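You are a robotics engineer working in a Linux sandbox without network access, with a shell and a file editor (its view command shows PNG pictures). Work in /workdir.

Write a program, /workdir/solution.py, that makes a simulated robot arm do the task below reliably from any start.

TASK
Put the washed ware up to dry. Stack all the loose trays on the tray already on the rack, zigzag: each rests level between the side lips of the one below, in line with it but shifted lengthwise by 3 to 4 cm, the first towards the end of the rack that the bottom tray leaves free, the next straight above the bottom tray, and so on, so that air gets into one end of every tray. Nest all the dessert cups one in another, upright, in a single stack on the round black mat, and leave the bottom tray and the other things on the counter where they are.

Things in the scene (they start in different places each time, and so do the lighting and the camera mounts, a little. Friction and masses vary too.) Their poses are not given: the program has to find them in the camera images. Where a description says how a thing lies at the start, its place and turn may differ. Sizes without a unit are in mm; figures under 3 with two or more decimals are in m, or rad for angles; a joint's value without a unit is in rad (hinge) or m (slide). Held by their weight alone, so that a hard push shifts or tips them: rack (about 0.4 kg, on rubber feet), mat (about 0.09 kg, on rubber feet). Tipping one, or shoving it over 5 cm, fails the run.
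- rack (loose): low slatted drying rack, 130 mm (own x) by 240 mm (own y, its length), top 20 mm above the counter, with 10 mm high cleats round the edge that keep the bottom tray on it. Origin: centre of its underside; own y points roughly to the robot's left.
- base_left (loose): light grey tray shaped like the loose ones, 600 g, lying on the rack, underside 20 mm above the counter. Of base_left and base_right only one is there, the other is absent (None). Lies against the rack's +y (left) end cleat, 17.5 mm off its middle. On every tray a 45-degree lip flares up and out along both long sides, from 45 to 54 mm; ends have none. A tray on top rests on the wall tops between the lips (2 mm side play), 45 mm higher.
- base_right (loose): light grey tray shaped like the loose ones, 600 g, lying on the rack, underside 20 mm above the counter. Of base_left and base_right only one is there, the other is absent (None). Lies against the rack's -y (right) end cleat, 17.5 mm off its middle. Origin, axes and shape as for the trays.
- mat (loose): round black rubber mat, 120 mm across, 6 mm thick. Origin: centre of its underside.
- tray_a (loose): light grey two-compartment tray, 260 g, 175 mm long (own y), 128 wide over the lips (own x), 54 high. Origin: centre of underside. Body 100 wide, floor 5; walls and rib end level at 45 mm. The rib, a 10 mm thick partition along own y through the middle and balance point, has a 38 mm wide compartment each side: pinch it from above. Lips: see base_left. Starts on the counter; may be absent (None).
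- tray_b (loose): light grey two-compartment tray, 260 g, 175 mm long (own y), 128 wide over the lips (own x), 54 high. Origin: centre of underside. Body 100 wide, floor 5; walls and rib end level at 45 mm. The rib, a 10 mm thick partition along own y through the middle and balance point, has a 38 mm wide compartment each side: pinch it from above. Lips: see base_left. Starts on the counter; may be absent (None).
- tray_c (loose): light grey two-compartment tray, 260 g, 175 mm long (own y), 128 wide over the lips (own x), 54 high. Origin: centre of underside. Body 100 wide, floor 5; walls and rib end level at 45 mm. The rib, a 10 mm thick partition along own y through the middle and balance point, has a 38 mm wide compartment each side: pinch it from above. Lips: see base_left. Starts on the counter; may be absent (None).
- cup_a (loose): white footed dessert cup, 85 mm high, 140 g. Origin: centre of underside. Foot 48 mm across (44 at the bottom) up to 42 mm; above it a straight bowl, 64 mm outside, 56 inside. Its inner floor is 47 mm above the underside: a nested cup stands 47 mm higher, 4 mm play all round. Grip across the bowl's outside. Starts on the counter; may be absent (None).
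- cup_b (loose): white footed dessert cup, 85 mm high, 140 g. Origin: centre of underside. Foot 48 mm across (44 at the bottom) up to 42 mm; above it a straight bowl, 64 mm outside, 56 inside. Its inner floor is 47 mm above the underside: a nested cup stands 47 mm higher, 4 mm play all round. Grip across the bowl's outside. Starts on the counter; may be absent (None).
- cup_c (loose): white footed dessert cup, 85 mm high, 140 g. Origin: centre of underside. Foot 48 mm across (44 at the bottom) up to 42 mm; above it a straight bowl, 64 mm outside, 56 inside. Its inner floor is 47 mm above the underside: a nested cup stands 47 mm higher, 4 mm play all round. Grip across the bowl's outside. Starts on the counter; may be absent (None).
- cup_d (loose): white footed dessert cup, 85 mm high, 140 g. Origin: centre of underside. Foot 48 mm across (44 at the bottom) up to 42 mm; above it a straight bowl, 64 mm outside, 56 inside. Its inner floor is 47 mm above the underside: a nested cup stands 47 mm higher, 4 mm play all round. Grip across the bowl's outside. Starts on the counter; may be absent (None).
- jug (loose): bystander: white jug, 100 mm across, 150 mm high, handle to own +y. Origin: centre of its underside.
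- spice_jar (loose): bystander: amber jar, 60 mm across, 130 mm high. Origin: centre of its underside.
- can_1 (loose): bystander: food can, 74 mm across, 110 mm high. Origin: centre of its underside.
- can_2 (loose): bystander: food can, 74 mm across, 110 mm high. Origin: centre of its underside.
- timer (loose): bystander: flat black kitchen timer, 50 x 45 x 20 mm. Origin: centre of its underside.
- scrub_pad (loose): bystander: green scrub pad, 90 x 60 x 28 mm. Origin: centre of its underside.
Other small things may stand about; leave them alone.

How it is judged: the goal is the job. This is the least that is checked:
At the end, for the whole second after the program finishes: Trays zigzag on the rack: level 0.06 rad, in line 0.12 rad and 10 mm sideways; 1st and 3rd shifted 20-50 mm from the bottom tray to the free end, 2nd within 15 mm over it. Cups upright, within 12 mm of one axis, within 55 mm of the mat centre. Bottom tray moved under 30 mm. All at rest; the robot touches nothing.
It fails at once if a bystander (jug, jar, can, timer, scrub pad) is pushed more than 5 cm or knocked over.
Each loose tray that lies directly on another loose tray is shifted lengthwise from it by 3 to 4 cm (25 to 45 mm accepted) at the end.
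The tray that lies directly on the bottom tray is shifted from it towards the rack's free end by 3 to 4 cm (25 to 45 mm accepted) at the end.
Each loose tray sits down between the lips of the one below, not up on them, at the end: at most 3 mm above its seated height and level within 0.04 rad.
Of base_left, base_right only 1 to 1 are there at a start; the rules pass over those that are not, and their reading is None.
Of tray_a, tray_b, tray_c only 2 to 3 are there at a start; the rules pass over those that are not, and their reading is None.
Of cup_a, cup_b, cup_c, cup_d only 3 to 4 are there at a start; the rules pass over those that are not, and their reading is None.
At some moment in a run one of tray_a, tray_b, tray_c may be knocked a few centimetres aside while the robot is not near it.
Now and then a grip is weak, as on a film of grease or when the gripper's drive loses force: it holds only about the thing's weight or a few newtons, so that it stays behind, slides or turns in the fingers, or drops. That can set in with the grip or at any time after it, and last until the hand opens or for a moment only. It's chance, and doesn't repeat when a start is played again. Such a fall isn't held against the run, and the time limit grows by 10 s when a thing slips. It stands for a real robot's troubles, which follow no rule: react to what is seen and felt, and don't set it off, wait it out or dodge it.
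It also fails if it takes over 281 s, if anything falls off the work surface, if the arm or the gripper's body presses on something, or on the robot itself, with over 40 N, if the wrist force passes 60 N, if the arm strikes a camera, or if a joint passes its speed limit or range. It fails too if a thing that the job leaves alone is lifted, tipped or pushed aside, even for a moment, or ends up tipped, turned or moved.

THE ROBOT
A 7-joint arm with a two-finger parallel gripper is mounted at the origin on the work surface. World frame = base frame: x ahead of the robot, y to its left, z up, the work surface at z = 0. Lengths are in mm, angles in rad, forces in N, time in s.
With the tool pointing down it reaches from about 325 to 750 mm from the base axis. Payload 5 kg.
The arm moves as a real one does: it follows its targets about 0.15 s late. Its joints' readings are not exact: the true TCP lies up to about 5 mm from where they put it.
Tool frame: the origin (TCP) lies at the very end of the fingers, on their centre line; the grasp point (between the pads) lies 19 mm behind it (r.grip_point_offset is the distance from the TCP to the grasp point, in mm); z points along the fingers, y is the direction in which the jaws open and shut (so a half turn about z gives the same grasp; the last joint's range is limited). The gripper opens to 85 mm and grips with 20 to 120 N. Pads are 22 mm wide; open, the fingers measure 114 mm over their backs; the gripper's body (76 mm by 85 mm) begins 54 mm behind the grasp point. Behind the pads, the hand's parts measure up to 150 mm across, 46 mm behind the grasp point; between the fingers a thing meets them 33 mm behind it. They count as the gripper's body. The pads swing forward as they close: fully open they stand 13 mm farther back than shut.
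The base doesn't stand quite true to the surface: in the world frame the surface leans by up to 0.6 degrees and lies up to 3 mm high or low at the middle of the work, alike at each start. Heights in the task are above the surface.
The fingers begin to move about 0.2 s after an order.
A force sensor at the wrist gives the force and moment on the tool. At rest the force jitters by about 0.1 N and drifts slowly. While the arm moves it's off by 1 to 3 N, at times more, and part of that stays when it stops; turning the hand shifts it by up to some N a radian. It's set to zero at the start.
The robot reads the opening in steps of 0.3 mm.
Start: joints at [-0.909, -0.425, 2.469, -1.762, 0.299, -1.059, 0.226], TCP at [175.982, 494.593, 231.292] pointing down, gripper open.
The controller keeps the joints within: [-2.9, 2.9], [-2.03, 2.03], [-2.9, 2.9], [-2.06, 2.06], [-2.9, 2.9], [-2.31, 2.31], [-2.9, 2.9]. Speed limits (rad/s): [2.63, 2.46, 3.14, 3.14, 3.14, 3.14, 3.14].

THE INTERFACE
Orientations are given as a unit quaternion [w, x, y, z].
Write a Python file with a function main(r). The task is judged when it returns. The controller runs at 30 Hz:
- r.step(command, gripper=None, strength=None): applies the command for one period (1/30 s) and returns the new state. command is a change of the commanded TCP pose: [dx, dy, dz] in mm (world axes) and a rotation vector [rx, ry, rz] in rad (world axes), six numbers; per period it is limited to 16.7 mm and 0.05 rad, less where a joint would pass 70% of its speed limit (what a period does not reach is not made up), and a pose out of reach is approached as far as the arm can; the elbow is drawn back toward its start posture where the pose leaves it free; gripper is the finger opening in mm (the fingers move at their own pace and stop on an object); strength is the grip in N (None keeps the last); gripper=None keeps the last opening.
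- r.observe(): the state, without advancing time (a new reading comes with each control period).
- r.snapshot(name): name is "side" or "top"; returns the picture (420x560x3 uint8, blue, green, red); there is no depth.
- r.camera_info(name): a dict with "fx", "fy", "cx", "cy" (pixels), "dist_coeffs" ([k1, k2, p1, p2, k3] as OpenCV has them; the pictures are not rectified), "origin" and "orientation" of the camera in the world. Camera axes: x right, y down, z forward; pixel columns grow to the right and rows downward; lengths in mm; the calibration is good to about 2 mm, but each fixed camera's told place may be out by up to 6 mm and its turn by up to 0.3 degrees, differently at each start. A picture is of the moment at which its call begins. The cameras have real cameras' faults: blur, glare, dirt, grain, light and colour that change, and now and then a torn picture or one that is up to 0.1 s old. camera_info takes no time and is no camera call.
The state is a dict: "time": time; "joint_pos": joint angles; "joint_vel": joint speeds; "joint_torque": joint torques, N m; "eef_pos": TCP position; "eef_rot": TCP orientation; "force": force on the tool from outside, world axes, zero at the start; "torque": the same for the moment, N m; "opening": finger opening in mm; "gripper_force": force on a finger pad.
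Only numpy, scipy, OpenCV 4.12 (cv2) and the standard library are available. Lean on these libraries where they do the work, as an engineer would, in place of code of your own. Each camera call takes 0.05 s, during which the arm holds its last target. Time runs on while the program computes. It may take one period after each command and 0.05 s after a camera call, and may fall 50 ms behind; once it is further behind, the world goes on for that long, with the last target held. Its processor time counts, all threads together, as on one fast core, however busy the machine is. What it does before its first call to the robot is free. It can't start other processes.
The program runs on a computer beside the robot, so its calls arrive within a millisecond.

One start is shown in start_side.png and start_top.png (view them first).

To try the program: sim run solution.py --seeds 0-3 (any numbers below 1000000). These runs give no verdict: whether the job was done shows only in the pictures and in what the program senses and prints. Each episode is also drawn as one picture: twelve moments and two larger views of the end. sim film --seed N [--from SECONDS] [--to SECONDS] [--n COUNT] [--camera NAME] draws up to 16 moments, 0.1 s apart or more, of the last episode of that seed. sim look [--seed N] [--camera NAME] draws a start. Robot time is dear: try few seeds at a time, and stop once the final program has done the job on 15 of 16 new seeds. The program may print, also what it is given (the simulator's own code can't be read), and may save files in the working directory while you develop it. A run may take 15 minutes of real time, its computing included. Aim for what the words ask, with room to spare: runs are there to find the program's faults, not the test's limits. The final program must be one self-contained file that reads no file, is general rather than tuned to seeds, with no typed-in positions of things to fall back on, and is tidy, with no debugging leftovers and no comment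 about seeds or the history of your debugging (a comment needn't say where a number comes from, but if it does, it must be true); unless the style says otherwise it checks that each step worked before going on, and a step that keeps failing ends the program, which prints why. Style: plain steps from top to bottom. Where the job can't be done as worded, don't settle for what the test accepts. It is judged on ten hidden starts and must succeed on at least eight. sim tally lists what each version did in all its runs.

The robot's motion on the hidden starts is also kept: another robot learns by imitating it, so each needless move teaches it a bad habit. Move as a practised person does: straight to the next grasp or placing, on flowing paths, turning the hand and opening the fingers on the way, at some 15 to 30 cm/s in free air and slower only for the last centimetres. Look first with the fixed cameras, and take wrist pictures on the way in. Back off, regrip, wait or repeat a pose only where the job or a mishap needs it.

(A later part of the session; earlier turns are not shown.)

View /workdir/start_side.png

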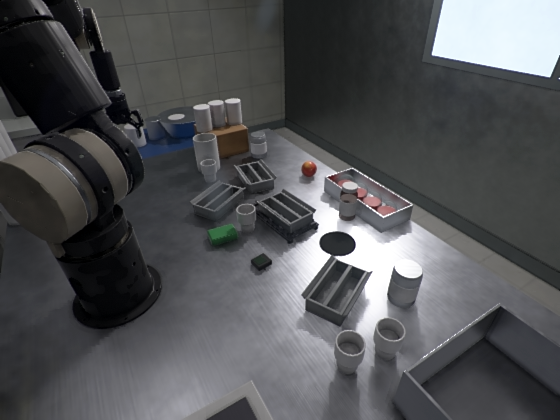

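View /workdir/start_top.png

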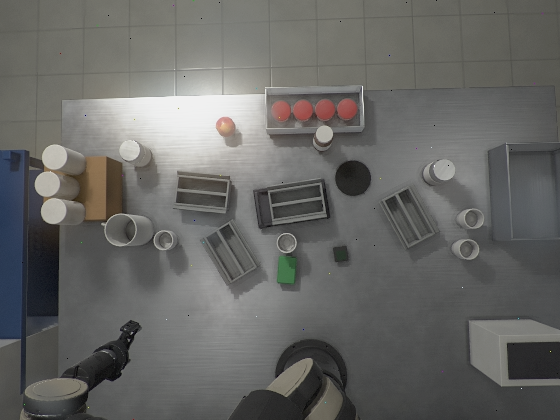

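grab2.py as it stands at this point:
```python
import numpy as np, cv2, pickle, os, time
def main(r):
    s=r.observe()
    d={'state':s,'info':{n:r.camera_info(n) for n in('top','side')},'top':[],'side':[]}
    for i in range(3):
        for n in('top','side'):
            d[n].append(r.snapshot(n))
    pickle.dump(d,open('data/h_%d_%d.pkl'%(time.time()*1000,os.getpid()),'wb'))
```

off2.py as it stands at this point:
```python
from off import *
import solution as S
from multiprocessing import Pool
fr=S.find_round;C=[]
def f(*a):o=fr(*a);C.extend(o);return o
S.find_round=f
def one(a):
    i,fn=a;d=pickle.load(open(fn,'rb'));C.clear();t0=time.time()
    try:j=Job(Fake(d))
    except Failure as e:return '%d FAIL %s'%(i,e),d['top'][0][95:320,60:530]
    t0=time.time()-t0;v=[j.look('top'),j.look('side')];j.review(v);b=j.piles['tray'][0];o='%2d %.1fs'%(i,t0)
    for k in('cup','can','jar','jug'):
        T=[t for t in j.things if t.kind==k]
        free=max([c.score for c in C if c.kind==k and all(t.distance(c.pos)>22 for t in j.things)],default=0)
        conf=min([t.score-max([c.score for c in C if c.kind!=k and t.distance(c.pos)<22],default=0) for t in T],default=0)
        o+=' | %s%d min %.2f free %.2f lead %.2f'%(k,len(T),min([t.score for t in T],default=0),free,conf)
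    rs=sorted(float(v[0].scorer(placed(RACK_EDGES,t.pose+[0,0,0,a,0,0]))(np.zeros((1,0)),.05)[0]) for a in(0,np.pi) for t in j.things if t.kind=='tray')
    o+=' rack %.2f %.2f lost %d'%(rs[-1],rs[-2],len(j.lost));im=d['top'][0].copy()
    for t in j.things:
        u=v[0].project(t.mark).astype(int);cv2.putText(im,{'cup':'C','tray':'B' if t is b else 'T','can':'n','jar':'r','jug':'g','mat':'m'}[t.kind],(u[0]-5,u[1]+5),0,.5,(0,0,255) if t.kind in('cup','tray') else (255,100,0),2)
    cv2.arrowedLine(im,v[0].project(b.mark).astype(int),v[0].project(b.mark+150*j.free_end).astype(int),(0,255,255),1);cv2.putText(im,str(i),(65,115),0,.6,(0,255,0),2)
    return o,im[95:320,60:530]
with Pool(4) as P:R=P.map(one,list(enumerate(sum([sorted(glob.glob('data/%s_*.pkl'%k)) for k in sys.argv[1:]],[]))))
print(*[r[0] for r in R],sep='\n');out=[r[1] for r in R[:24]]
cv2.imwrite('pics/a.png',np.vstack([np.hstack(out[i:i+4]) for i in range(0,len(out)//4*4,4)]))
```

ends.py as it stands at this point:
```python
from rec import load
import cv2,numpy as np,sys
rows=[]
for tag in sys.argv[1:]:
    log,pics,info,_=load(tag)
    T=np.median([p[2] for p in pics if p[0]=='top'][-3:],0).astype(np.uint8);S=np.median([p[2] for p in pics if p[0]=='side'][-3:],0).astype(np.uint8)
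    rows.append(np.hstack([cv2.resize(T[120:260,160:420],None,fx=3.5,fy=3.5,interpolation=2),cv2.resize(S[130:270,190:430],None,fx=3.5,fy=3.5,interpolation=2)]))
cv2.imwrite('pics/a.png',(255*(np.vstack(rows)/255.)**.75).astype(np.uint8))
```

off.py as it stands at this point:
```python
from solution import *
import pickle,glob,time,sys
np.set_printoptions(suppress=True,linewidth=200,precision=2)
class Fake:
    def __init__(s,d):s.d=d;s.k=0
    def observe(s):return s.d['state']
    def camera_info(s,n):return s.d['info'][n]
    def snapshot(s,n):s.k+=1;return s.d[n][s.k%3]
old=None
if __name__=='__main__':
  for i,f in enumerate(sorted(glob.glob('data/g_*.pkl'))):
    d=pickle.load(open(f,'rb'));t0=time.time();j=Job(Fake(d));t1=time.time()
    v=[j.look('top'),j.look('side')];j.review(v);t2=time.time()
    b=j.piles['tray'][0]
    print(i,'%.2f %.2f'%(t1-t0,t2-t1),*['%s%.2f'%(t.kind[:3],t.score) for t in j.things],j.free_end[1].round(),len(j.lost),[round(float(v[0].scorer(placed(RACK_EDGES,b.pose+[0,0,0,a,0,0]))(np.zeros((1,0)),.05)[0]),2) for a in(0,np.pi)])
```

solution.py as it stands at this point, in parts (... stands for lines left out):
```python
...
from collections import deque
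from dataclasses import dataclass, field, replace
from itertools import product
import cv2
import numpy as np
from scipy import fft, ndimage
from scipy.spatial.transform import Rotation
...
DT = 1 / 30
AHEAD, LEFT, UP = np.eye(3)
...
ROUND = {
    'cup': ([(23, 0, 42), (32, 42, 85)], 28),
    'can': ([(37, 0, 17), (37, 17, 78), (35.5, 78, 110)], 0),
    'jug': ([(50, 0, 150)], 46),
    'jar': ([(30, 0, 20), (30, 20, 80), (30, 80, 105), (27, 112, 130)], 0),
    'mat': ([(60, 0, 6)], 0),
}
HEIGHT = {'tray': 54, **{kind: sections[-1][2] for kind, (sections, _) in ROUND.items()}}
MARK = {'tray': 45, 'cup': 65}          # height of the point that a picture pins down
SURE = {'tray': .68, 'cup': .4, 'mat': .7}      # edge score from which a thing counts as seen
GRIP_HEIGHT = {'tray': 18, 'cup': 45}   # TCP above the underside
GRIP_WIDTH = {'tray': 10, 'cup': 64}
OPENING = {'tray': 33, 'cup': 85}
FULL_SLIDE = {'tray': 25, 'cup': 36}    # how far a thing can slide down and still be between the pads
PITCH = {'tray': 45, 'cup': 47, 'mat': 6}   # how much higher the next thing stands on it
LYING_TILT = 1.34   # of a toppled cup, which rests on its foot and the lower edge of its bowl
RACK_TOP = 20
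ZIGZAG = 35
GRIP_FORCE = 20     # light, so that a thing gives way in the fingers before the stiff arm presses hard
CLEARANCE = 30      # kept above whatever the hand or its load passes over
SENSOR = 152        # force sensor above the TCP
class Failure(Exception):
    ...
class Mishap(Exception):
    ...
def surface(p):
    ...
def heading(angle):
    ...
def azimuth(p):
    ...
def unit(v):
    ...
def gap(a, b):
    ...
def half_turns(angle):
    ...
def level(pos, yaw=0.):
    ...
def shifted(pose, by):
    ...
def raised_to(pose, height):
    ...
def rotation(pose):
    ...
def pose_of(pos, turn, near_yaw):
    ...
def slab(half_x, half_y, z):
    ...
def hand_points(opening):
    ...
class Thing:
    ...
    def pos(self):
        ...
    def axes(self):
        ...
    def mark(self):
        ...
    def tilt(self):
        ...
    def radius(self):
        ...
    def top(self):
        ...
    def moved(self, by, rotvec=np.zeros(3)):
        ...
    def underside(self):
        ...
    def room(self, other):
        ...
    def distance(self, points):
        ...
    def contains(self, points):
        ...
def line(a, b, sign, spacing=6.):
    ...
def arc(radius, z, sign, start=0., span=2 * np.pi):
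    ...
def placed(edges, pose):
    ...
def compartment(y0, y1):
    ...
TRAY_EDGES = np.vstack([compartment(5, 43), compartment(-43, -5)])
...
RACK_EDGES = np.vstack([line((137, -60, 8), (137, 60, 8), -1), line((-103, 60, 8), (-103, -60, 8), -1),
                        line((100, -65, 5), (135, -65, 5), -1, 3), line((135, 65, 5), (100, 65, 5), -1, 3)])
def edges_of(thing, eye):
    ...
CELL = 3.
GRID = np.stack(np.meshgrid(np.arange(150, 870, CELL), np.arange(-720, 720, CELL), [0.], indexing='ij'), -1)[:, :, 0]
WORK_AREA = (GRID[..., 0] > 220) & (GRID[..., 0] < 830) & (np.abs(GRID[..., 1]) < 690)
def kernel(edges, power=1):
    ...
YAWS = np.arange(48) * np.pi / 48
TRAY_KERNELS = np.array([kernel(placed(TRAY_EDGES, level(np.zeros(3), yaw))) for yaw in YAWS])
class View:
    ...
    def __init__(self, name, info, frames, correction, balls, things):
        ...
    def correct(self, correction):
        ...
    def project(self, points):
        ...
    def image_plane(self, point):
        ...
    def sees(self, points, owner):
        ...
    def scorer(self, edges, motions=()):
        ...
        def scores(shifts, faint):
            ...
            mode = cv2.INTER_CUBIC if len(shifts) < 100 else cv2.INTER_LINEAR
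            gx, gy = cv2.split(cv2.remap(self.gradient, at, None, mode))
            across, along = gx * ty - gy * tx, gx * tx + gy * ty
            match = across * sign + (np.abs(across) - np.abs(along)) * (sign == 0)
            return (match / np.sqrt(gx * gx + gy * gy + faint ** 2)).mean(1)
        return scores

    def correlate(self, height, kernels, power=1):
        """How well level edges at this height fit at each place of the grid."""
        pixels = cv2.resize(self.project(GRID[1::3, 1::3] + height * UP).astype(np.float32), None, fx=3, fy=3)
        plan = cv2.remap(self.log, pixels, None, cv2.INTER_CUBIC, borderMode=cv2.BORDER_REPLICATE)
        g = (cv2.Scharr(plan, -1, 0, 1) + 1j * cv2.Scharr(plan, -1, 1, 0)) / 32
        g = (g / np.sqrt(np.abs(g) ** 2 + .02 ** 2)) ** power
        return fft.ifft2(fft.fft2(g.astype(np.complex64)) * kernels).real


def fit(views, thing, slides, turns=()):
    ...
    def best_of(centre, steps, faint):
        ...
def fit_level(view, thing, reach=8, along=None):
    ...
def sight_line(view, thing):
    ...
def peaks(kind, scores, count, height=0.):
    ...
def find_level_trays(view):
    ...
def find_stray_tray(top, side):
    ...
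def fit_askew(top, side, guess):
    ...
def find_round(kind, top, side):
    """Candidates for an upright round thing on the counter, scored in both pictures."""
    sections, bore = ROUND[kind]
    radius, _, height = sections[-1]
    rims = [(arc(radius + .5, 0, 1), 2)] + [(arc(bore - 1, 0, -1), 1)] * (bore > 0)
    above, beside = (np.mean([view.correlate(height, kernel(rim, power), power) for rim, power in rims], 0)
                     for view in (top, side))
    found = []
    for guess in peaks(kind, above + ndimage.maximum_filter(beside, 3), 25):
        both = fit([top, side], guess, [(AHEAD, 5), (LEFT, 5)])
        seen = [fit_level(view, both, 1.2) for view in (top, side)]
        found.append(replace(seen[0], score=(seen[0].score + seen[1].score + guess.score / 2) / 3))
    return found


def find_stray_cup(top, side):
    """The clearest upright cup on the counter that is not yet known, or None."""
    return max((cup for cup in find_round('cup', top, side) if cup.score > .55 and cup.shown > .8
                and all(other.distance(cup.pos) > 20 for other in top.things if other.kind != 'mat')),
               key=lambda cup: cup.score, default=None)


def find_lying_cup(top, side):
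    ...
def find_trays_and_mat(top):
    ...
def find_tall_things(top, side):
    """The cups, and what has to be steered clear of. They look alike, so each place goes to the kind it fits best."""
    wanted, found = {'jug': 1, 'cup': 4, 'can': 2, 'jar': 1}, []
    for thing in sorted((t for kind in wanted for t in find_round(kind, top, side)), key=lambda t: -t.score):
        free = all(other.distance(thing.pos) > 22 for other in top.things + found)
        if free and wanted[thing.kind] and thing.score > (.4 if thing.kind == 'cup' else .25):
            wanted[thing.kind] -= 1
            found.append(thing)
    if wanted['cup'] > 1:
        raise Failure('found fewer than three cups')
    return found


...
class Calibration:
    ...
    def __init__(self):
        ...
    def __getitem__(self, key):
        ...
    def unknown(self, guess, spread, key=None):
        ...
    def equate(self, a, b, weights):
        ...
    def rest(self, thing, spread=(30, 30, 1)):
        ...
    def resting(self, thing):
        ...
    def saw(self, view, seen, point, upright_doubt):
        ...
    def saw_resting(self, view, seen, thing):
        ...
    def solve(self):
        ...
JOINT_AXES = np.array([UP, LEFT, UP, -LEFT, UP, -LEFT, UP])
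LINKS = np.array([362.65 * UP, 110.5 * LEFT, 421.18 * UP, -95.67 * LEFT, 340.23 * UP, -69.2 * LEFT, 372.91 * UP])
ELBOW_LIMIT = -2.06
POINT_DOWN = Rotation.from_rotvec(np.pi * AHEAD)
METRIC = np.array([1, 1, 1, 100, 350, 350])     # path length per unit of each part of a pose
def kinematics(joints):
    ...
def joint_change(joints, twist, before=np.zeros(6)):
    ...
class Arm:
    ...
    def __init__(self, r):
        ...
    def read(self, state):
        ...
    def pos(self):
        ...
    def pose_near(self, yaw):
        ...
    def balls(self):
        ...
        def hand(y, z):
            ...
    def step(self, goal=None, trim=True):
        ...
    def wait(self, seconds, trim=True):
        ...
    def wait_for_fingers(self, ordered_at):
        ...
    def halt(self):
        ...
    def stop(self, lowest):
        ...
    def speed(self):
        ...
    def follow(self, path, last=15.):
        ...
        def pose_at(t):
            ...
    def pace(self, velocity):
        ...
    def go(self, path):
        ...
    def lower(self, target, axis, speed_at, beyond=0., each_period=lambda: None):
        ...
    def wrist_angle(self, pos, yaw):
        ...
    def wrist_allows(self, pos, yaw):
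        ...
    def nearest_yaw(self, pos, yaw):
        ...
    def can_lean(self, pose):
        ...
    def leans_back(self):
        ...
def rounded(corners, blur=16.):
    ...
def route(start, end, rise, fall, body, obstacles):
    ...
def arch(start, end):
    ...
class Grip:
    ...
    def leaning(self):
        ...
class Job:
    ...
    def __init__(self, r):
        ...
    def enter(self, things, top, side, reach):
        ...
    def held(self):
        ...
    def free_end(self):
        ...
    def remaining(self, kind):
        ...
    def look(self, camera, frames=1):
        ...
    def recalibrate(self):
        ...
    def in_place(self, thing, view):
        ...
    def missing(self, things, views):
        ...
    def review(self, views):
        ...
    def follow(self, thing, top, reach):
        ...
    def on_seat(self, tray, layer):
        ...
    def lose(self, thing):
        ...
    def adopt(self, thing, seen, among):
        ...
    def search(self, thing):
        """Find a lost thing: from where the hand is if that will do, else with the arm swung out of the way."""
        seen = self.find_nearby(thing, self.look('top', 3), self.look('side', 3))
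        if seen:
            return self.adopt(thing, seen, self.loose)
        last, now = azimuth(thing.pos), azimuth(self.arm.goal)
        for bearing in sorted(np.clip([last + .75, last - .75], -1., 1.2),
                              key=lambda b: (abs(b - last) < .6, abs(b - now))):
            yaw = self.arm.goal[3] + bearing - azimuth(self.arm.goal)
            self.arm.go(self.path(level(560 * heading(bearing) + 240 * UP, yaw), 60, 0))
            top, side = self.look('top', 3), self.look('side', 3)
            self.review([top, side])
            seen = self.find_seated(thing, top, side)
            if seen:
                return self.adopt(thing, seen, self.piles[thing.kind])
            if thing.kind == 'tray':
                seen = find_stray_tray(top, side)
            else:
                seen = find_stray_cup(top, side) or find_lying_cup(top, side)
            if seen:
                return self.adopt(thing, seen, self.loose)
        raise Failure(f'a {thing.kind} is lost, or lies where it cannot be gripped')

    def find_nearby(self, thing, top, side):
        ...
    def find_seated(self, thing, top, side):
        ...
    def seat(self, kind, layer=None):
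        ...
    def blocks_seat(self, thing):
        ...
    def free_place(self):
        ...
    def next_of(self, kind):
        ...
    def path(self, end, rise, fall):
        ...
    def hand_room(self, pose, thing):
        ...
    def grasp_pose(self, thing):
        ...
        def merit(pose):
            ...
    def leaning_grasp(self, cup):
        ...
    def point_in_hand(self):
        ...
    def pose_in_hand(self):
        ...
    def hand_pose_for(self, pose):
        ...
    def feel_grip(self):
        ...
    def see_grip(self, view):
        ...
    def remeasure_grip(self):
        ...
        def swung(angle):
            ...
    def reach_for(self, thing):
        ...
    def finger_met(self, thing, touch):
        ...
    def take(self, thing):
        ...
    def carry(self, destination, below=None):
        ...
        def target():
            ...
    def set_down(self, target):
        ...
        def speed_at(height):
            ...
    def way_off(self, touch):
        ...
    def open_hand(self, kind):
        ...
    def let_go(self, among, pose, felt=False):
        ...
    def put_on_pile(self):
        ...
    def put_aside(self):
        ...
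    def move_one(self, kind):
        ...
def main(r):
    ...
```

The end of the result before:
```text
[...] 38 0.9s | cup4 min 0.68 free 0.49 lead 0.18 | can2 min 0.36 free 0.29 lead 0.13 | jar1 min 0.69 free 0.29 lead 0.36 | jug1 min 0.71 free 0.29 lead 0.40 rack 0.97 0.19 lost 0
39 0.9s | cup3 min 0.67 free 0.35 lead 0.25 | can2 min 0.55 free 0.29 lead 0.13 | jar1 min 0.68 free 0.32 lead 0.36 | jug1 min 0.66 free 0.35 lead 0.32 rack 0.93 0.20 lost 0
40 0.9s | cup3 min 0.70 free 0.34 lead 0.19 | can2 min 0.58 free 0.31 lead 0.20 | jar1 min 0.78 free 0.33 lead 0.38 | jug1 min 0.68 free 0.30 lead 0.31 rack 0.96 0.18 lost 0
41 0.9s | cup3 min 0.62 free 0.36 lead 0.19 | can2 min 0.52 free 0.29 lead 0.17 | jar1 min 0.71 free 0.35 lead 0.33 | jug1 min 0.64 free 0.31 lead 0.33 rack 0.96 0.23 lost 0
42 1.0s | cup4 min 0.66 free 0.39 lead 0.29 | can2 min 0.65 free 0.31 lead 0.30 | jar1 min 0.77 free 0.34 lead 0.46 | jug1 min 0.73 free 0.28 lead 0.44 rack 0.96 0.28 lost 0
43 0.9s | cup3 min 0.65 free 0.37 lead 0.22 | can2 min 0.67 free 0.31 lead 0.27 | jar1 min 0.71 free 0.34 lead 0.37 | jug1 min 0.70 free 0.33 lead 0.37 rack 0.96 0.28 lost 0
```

```bash
cd /workdir && cat > t5.py <<'E'
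from off import *
import solution as S
from multiprocessing import Pool
fr=S.find_round;C=[];V=[]
def f(k,t,s):
    o=fr(k,t,s)
    if k=='cup':C[:]=[replace(c) for c in o]
    return o
S.find_round=f
def one(a):
    i,fn=a;d=pickle.load(open(fn,'rb'));j=Job(Fake(d));v=[j.look('top',3),j.look('side',3)];R=[]
    T=[t for t in j.things if t.kind!='cup' or t.score>.52];
    for c in C:
        sure=any(t.label is c.label for t in T)
        if sure and c.score<.63 or not sure and c.score>.385 and all(t.distance(c.pos)>22 for t in T):
            for w in v:w.things=[t for t in T if t.kind in('tray','mat')]
            s=[fit_level(w,c,1.2) for w in v];ims=[]
            for w in v:
                u=w.project(c.mark).round();im=cv2.resize(cv2.getRectSubPix(d[w.name][0],(48,48),tuple(u)),None,fx=3,fy=3,interpolation=2)
                for p in w.project(edges_of(c,w.eye)[::2,:3]):cv2.circle(im,((p-u+23.5)*3+1).round().astype(int),0,(0,0,255),-1)
                ims.append(im)
            im=np.hstack(ims);cv2.putText(im,'%d %.2f t%.2f s%.2f v%.1f (%d,%d)'%(i,c.score,s[0].score,s[1].score,s[1].shown,*c.pos[:2]),(2,12),0,.42,(0,255,255));R.append((c.score,im))
    return R
with Pool(4) as P:R=sum(P.map(one,list(enumerate(sum([sorted(glob.glob('data/%s_*.pkl'%k)) for k in sys.argv[1:]],[])))),[])
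out=[r[1] for r in sorted(R,key=lambda r:-r[0])][:54];out+=[out[0]*0]*(-len(out)%6)
cv2.imwrite('pics/a.png',np.vstack([np.hstack(out[i:i+6]) for i in range(0,len(out),6)]))
E
OMP_NUM_THREADS=1 python3 t5.py h g
```

View /workdir/pics/a.png

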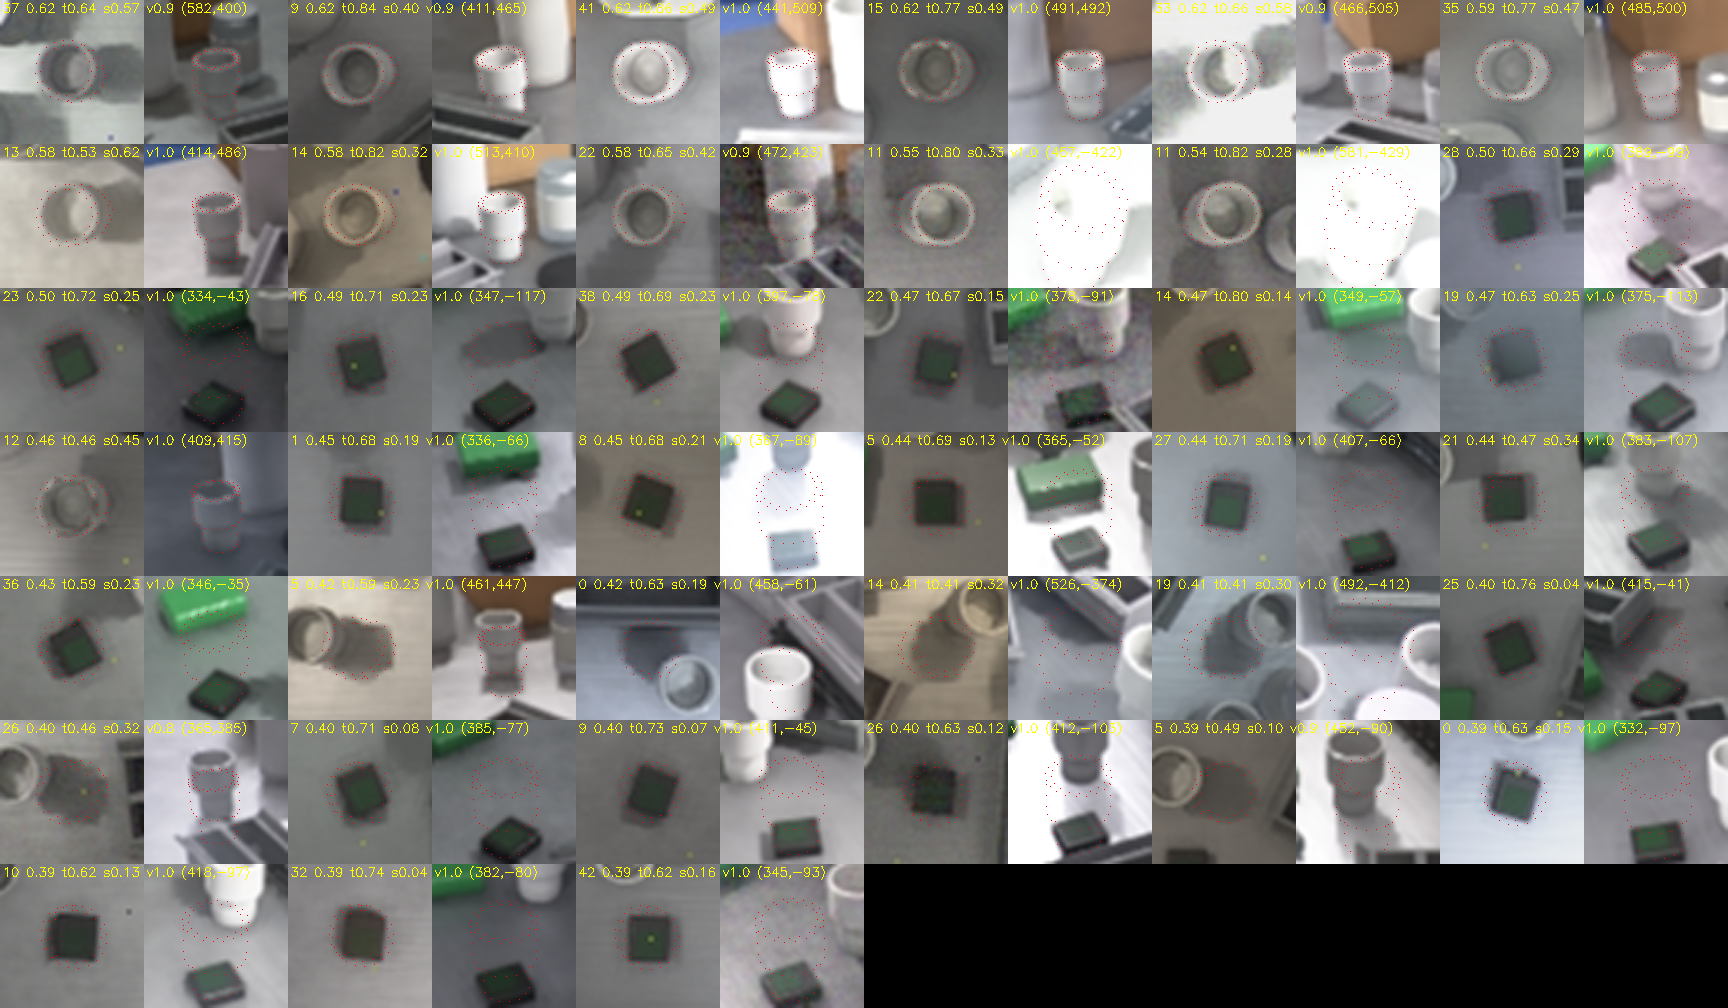

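```bash
cd /workdir && cat > t6.py <<'E'
from off import *
import solution as S
from multiprocessing import Pool
fr=S.find_round;C=[]
def f(k,t,s):
    o=fr(k,t,s)
    if k=='cup':C[:]=[replace(c) for c in o]
    return o
S.find_round=f
def one(a):
    i,fn=a;d=pickle.load(open(fn,'rb'));j=Job(Fake(d));v=[j.look('top',3),j.look('side',3)];R=[]
    T=[t for t in j.things if t.kind!='cup' or t.score>.52 or (i==12)];
    for c in C:
        sure=any(t.label is c.label for t in T)
        if sure or all(t.distance(c.pos)>22 for t in T):
            def ring(r,w=v[0],z=85):
                p=w.project(arc(r,z,0)[:,:3]+c.pos).astype(np.float32);return cv2.remap(w.log,p[None],None,1,borderMode=1)[0]
            for w in v:w.things=[t for t in T if t.kind in('tray','mat')]
            s=[fit_level(w,c,1.2).score for w in v]
            R.append([sure,i,c.score,*s,np.r_[ring(8),ring(16),ring(24),ring(30)].mean()-np.median(ring(55)),ring(30).mean()-np.median(ring(55)),ring(15).mean()-np.median(ring(55))])
    return R
with Pool(4) as P:R=np.array(sum(P.map(one,list(enumerate(sum([sorted(glob.glob('data/%s_*.pkl'%k)) for k in 'hg'],[])))),[]))
y=R[:,0]>0;print(y.sum(),(~y).sum())
for name,k in(('disc',5),('rim',6),('in',7)):
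  for w in(0,.2,.4,.6):
    for hi in(0,.15):
      sc=R[:,2]+w*np.clip(R[:,k],-.3,hi);print(name,w,hi,np.sort(sc[y])[:4],np.sort(sc[~y])[::-1][:4])
print(R[y][np.argsort(R[y,2])[:10]]);print(R[~y][np.argsort(-R[~y,2])[:14]])
E
OMP_NUM_THREADS=1 python3 t6.py
```

```text
150 412
disc 0 0 [0.46 0.54 0.55 0.58] [0.5  0.5  0.49 0.49]
disc 0 0.15 [0.46 0.54 0.55 0.58] [0.5  0.5  0.49 0.49]
disc 0.2 0 [0.43 0.54 0.55 0.56] [0.44 0.44 0.43 0.43]
disc 0.2 0.15 [0.43 0.56 0.56 0.57] [0.44 0.44 0.43 0.43]
disc 0.4 0 [0.4  0.52 0.54 0.54] [0.38 0.38 0.38 0.37]
disc 0.4 0.15 [0.4  0.52 0.54 0.54] [0.38 0.38 0.38 0.37]
disc 0.6 0 [0.37 0.46 0.48 0.49] [0.33 0.33 0.32 0.32]
disc 0.6 0.15 [0.37 0.46 0.48 0.49] [0.35 0.34 0.33 0.33]
rim 0 0 [0.46 0.54 0.55 0.58] [0.5  0.5  0.49 0.49]
rim 0 0.15 [0.46 0.54 0.55 0.58] [0.5  0.5  0.49 0.49]
rim 0.2 0 [0.44 0.54 0.55 0.58] [0.47 0.46 0.45 0.45]
rim 0.2 0.15 [0.44 0.57 0.58 0.58] [0.47 0.46 0.45 0.45]
rim 0.4 0 [0.43 0.54 0.55 0.58] [0.44 0.42 0.42 0.41]
rim 0.4 0.15 [0.43 0.58 0.59 0.6 ] [0.44 0.42 0.42 0.41]
rim 0.6 0 [0.41 0.54 0.55 0.56] [0.41 0.4  0.39 0.37]
rim 0.6 0.15 [0.41 0.56 0.57 0.58] [0.41 0.4  0.39 0.37]
in 0 0 [0.46 0.54 0.55 0.58] [0.5  0.5  0.49 0.49]
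in 0 0.15 [0.46 0.54 0.55 0.58] [0.5  0.5  0.49 0.49]
in 0.2 0 [0.41 0.52 0.54 0.54] [0.44 0.44 0.43 0.43]
in 0.2 0.15 [0.41 0.52 0.54 0.55] [0.44 0.44 0.43 0.43]
in 0.4 0 [0.36 0.46 0.5  0.51] [0.38 0.38 0.37 0.37]
in 0.4 0.15 [0.36 0.46 0.5  0.51] [0.38 0.38 0.38 0.37]
in 0.6 0 [0.31 0.41 0.44 0.46] [0.33 0.32 0.32 0.32]
in 0.6 0.15 [0.31 0.41 0.44 0.46] [0.41 0.36 0.34 0.34]
[[ 1.   12.    0.46  0.46  0.45 -0.16 -0.08 -0.24]
 [ 1.   11.    0.54  0.82  0.28  0.26  0.44  0.12]
 [ 1.   11.    0.55  0.8   0.33  0.13  0.32 -0.04]
 [ 1.   22.    0.58  0.65  0.42 -0.08  0.14 -0.28]
 [ 1.   14.    0.58  0.82  0.32  0.02  0.21 -0.12]
 [ 1.   13.    0.58  0.53  0.62 -0.12 -0.01 -0.19]
 [ 1.   35.    0.59  0.77  0.47  0.08  0.2  -0.03]
 [ 1.   33.    0.62  0.66  0.58 -0.17 -0.01 -0.33]
 [ 1.   15.    0.62  0.77  0.49  0.08  0.23 -0.05]
 [ 1.   41.    0.62  0.86  0.49  0.25  0.37  0.13]]
[[ 0.   28.    0.5   0.66  0.29 -0.34 -0.16 -0.49]
 [ 0.   23.    0.5   0.72  0.25 -0.34 -0.18 -0.47]
 [ 0.   16.    0.49  0.71  0.23 -0.37 -0.21 -0.52]
 [ 0.   38.    0.49  0.69  0.23 -0.45 -0.2  -0.65]
 [ 0.   22.    0.47  0.67  0.15 -0.3  -0.17 -0.39]
 [ 0.   14.    0.47  0.8   0.14 -0.4  -0.21 -0.52]
 [ 0.   19.    0.47  0.63  0.25 -0.23 -0.11 -0.33]
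 [ 0.    1.    0.45  0.68  0.19 -0.45 -0.24 -0.64]
 [ 0.    8.    0.45  0.68  0.21 -0.45 -0.22 -0.67]
 [ 0.    5.    0.44  0.69  0.13 -0.43 -0.21 -0.63]
 [ 0.   27.    0.44  0.71  0.19 -0.39 -0.18 -0.56]
 [ 0.   21.    0.44  0.47  0.34 -0.4  -0.28 -0.59]
 [ 0.   36.    0.43  0.59  0.23 -0.45 -0.23 -0.64]
 [ 0.    5.    0.42  0.59  0.23 -0.47 -0.33 -0.58]]
```

```bash
cd /workdir && python3 - <<'E'
s=open('solution.py').read()
def rep(a,b,n=1):
    global s
    assert s.count(a)==n,(a,s.count(a)); s=s.replace(a,b)
rep('''        found.append(replace(seen[0], score=(seen[0].score + seen[1].score + guess.score / 2) / 3))
''','''        too_dark = np.clip(-top.contrast(both.pos + height * UP, radius) - .15, 0, .15) * (kind == 'cup')
        found.append(replace(seen[0], score=(seen[0].score + seen[1].score + guess.score / 2) / 3 - too_dark))
''')
rep('''    def correlate(self''','''    def contrast(self, centre, radius):
        """How much brighter a level disc is than its surroundings, as the logarithm of the ratio."""
        rings = [self.project(arc(share * radius, 0, 0)[:, :3] + centre) for share in (.25, .5, .75, .95, 1.7)]
        *inside, outside = [cv2.remap(self.log, ring[None].astype(np.float32), None, cv2.INTER_LINEAR) for ring in rings]
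        return np.hstack(inside).mean() - np.median(outside)

    def correlate(self''')
rep('''        if free and wanted[thing.kind] and thing.score > (.4 if thing.kind == 'cup' else .25):
''','''        optional = thing.kind == 'cup' and wanted['cup'] == 1
        if free and wanted[thing.kind] and thing.score > (.43 if optional else .33):
''')
rep("if cup.score > .55 and cup.shown > .8","if cup.score > .5 and cup.shown > .8")
rep("key=lambda b: (abs(b - last) < .6, abs(b - now))):","key=lambda b: (abs(b - last) < .6, abs(b - now) - b / 3)):")
open('solution.py','w').write(s)
E
OMP_NUM_THREADS=1 python3 off2.py h g | cut -c1-44 | paste - - ; sed -i 's#h_%#k_%#; s/range(3)/range(5)/' grab2.py; sed -i 's/s.d\[n\]\[s.k%3\]/s.d[n][s.k%len(s.d[n])]/' off.py; sim run grab2.py --seeds 44-67 | grep -c ran; OMP_NUM_THREADS=1 python3 off2.py k
```

View /workdir/pics/a.png

```text
 0 1.1s | cup3 min 0.71 free 0.27 lead 0.24 	 1 1.0s | cup4 min 0.72 free 0.32 lead 0.28 
 2 0.9s | cup4 min 0.72 free 0.28 lead 0.27 	 3 1.1s | cup3 min 0.68 free 0.30 lead 0.26 
 4 0.9s | cup3 min 0.81 free 0.27 lead 0.29 	 5 1.0s | cup4 min 0.49 free 0.36 lead 0.07 
 6 1.2s | cup4 min 0.65 free 0.28 lead 0.24 	 7 1.0s | cup3 min 0.66 free 0.30 lead 0.21 
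 8 1.0s | cup4 min 0.53 free 0.34 lead 0.18 	 9 1.1s | cup3 min 0.62 free 0.29 lead 0.22 
10 1.0s | cup4 min 0.59 free 0.32 lead 0.13 	11 1.0s | cup3 min 0.54 free 0.30 lead 0.10 
12 1.0s | cup3 min 0.45 free 0.31 lead 0.22 	13 1.0s | cup3 min 0.58 free 0.32 lead 0.20 
14 1.0s | cup4 min 0.58 free 0.33 lead 0.15 	15 1.0s | cup3 min 0.62 free 0.30 lead 0.31 
16 1.0s | cup3 min 0.73 free 0.34 lead 0.21 	17 1.0s | cup3 min 0.85 free 0.32 lead 0.27 
18 1.0s | cup3 min 0.81 free 0.28 lead 0.33 	19 1.0s | cup4 min 0.70 free 0.40 lead 0.22 
20 1.1s | cup3 min 0.71 free 0.31 lead 0.25 	21 1.0s | cup3 min 0.83 free 0.29 lead 0.32 
22 1.0s | cup4 min 0.58 free 0.33 lead 0.20 	23 1.1s | cup4 min 0.73 free 0.35 lead 0.28 
24 1.1s | cup3 min 0.74 free 0.35 lead 0.26 	25 1.0s | cup3 min 0.52 free 0.33 lead 0.08 
26 1.0s | cup4 min 0.61 free 0.36 lead 0.18 	27 1.1s | cup4 min 0.65 free 0.32 lead 0.22 
28 1.0s | cup4 min 0.70 free 0.35 lead 0.27 	29 1.0s | cup4 min 0.65 free 0.29 lead 0.16 
30 1.1s | cup3 min 0.64 free 0.33 lead 0.29 	31 1.1s | cup3 min 0.74 free 0.25 lead 0.34 
32 1.0s | cup4 min 0.68 free 0.32 lead 0.23 	33 1.0s | cup3 min 0.60 free 0.30 lead 0.30 
34 1.0s | cup3 min 0.65 free 0.32 lead 0.24 	35 1.0s | cup3 min 0.59 free 0.26 lead 0.23 
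36 1.0s | cup3 min 0.60 free 0.28 lead 0.23 	37 1.0s | cup4 min 0.62 free 0.28 lead 0.28 
38 1.0s | cup4 min 0.68 free 0.34 lead 0.18 	39 1.0s | cup3 min 0.67 free 0.31 lead 0.25 
40 0.9s | cup3 min 0.59 free 0.30 lead 0.19 	41 1.0s | cup3 min 0.62 free 0.30 lead 0.19 
42 1.0s | cup4 min 0.66 free 0.32 lead 0.29 	43 0.9s | cup3 min 0.51 free 0.31 lead 0.08 
24
 0 1.1s | cup3 min 0.70 free 0.28 lead 0.18 | can2 min 0.69 free 0.32 lead 0.28 | jar1 min 0.64 free 0.32 lead 0.19 | jug1 min 0.67 free 0.29 lead 0.36 rack 0.91 0.23 lost 0
 1 1.0s | cup4 min 0.73 free 0.34 lead 0.28 | can2 min 0.58 free 0.36 lead 0.24 | jar1 min 0.73 free 0.38 lead 0.39 | jug1 min 0.76 free 0.25 lead 0.47 rack 0.97 0.36 lost 0
 2 1.1s | cup3 min 0.53 free 0.33 lead 0.14 | can2 min 0.56 free 0.40 lead 0.24 | jar1 min 0.74 free 0.41 lead 0.42 | jug1 min 0.77 free 0.35 lead 0.42 rack 0.97 0.36 lost 0
 3 1.0s | cup4 min 0.61 free 0.33 lead 0.22 | can2 min 0.64 free 0.31 lead 0.22 | jar1 min 0.60 free 0.38 lead 0.23 | jug1 min 0.59 free 0.25 lead 0.26 rack 0.95 0.19 lost 0
 4 1.1s | cup4 min 0.64 free 0.32 lead 0.17 | can2 min 0.55 free 0.33 lead 0.16 | jar1 min 0.76 free 0.40 lead 0.34 | jug1 min 0.66 free 0.36 lead 0.29 rack 0.93 0.22 lost 0
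 5 1.0s | cup4 min 0.70 free 0.30 lead 0.27 | can2 min 0.66 free 0.27 lead 0.27 | jar1 min 0.70 free 0.44 lead 0.42 | jug1 min 0.71 free 0.37 lead 0.37 rack 0.95 0.23 lost 0
 6 1.2s | cup4 min 0.73 free 0.33 lead 0.30 | can2 min 0.63 free 0.42 lead 0.22 | jar1 min 0.74 free 0.49 lead 0.40 | jug1 min 0.72 free 0.36 lead 0.44 rack 0.93 0.35 lost 0
 7 1.0s | cup4 min 0.74 free 0.31 lead 0.32 | can2 min 0.65 free 0.29 lead 0.22 | jar1 min 0.74 free 0.33 lead 0.45 | jug1 min 0.73 free 0.32 lead 0.38 rack 0.93 0.28 lost 0
 8 1.0s | cup4 min 0.57 free 0.38 lead 0.15 | can2 min 0.65 free 0.39 lead 0.27 | jar1 min 0.77 free 0.37 lead 0.38 | jug1 min 0.72 free 0.36 lead 0.38 rack 0.95 0.28 lost 0
 9 0.9s | cup4 min 0.64 free 0.27 lead 0.14 | can2 min 0.60 free 0.35 lead 0.21 | jar1 min 0.77 free 0.31 lead 0.37 | jug1 min 0.68 free 0.37 lead 0.33 rack 0.95 0.28 lost 0
10 1.1s | cup3 min 0.62 free 0.29 lead 0.15 | can2 min 0.69 free 0.26 lead 0.29 | jar1 min 0.74 free 0.34 lead 0.35 | jug1 min 0.64 free 0.23 lead 0.35 rack 0.95 0.37 lost 0
11 1.0s | cup3 min 0.55 free 0.30 lead 0.22 | can2 min 0.63 free 0.33 lead 0.22 | jar1 min 0.77 free 0.32 lead 0.37 | jug1 min 0.76 free 0.40 lead 0.31 rack 0.97 0.39 lost 0
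12 1.1s | cup3 min 0.39 free 0.35 lead -0.02 | can2 min 0.49 free 0.30 lead 0.10 | jar1 min 0.78 free 0.33 lead 0.42 | jug1 min 0.69 free 0.29 lead 0.36 rack 0.98 0.22 lost 0
13 1.0s | cup4 min 0.70 free 0.26 lead 0.24 | can2 min 0.66 free 0.28 lead 0.23 | jar1 min 0.76 free 0.30 lead 0.39 | jug1 min 0.73 free 0.35 lead 0.38 rack 0.97 0.20 lost 0
14 1.1s | cup4 min 0.57 free 0.29 lead 0.26 | can2 min 0.60 free 0.30 lead 0.24 | jar1 min 0.76 free 0.33 lead 0.36 | jug1 min 0.60 free 0.33 lead 0.24 rack 0.87 0.20 lost 0
15 1.0s | cup3 min 0.75 free 0.31 lead 0.28 | can2 min 0.67 free 0.30 lead 0.20 | jar1 min 0.74 free 0.39 lead 0.45 | jug1 min 0.79 free 0.37 lead 0.40 rack 0.83 0.19 lost 0
16 0.9s | cup3 min 0.65 free 0.34 lead 0.24 | can2 min 0.62 free 0.29 lead 0.25 | jar1 min 0.76 free 0.31 lead 0.40 | jug1 min 0.68 free 0.37 lead 0.31 rack 0.84 0.19 lost 0
17 0.9s | cup3 min 0.82 free 0.25 lead 0.24 | can2 min 0.56 free 0.33 lead 0.19 | jar1 min 0.70 free 0.44 lead 0.36 | jug1 min 0.73 free 0.28 lead 0.34 rack 0.94 0.51 lost 0
18 1.0s | cup4 min 0.49 free 0.32 lead 0.22 | can2 min 0.61 free 0.34 lead 0.26 | jar1 min 0.72 free 0.39 lead 0.31 | jug1 min 0.65 free 0.34 lead 0.33 rack 0.95 0.21 lost 0
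19 0.9s | cup3 min 0.76 free 0.33 lead 0.29 | can2 min 0.66 free 0.30 lead 0.24 | jar1 min 0.64 free 0.31 lead 0.27 | jug1 min 0.72 free 0.36 lead 0.36 rack 0.90 0.22 lost 0
20 1.0s | cup3 min 0.54 free 0.33 lead 0.12 | can2 min 0.62 free 0.35 lead 0.26 | jar0 min 0.00 free 0.32 lead 0.00 | jug1 min 0.63 free 0.34 lead 0.33 rack 0.87 0.23 lost 0
21 1.0s | cup3 min 0.57 free 0.30 lead 0.20 | can2 min 0.67 free 0.34 lead 0.25 | jar1 min 0.69 free 0.28 lead 0.35 | jug1 min 0.46 free 0.35 lead 0.24 rack 0.86 0.23 lost 0
22 1.0s | cup4 min 0.54 free 0.31 lead 0.19 | can2 min 0.54 free 0.35 lead 0.13 | jar1 min 0.76 free 0.30 lead 0.49 | jug1 min 0.70 free 0.42 lead 0.29 rack 0.97 0.16 lost 0
23 1.1s | cup3 min 0.61 free 0.29 lead 0.23 | can2 min 0.66 free 0.27 lead 0.27 | jar1 min 0.79 free 0.28 lead 0.41 | jug1 min 0.72 free 0.43 lead 0.46 rack 0.97 0.19 lost 0
```

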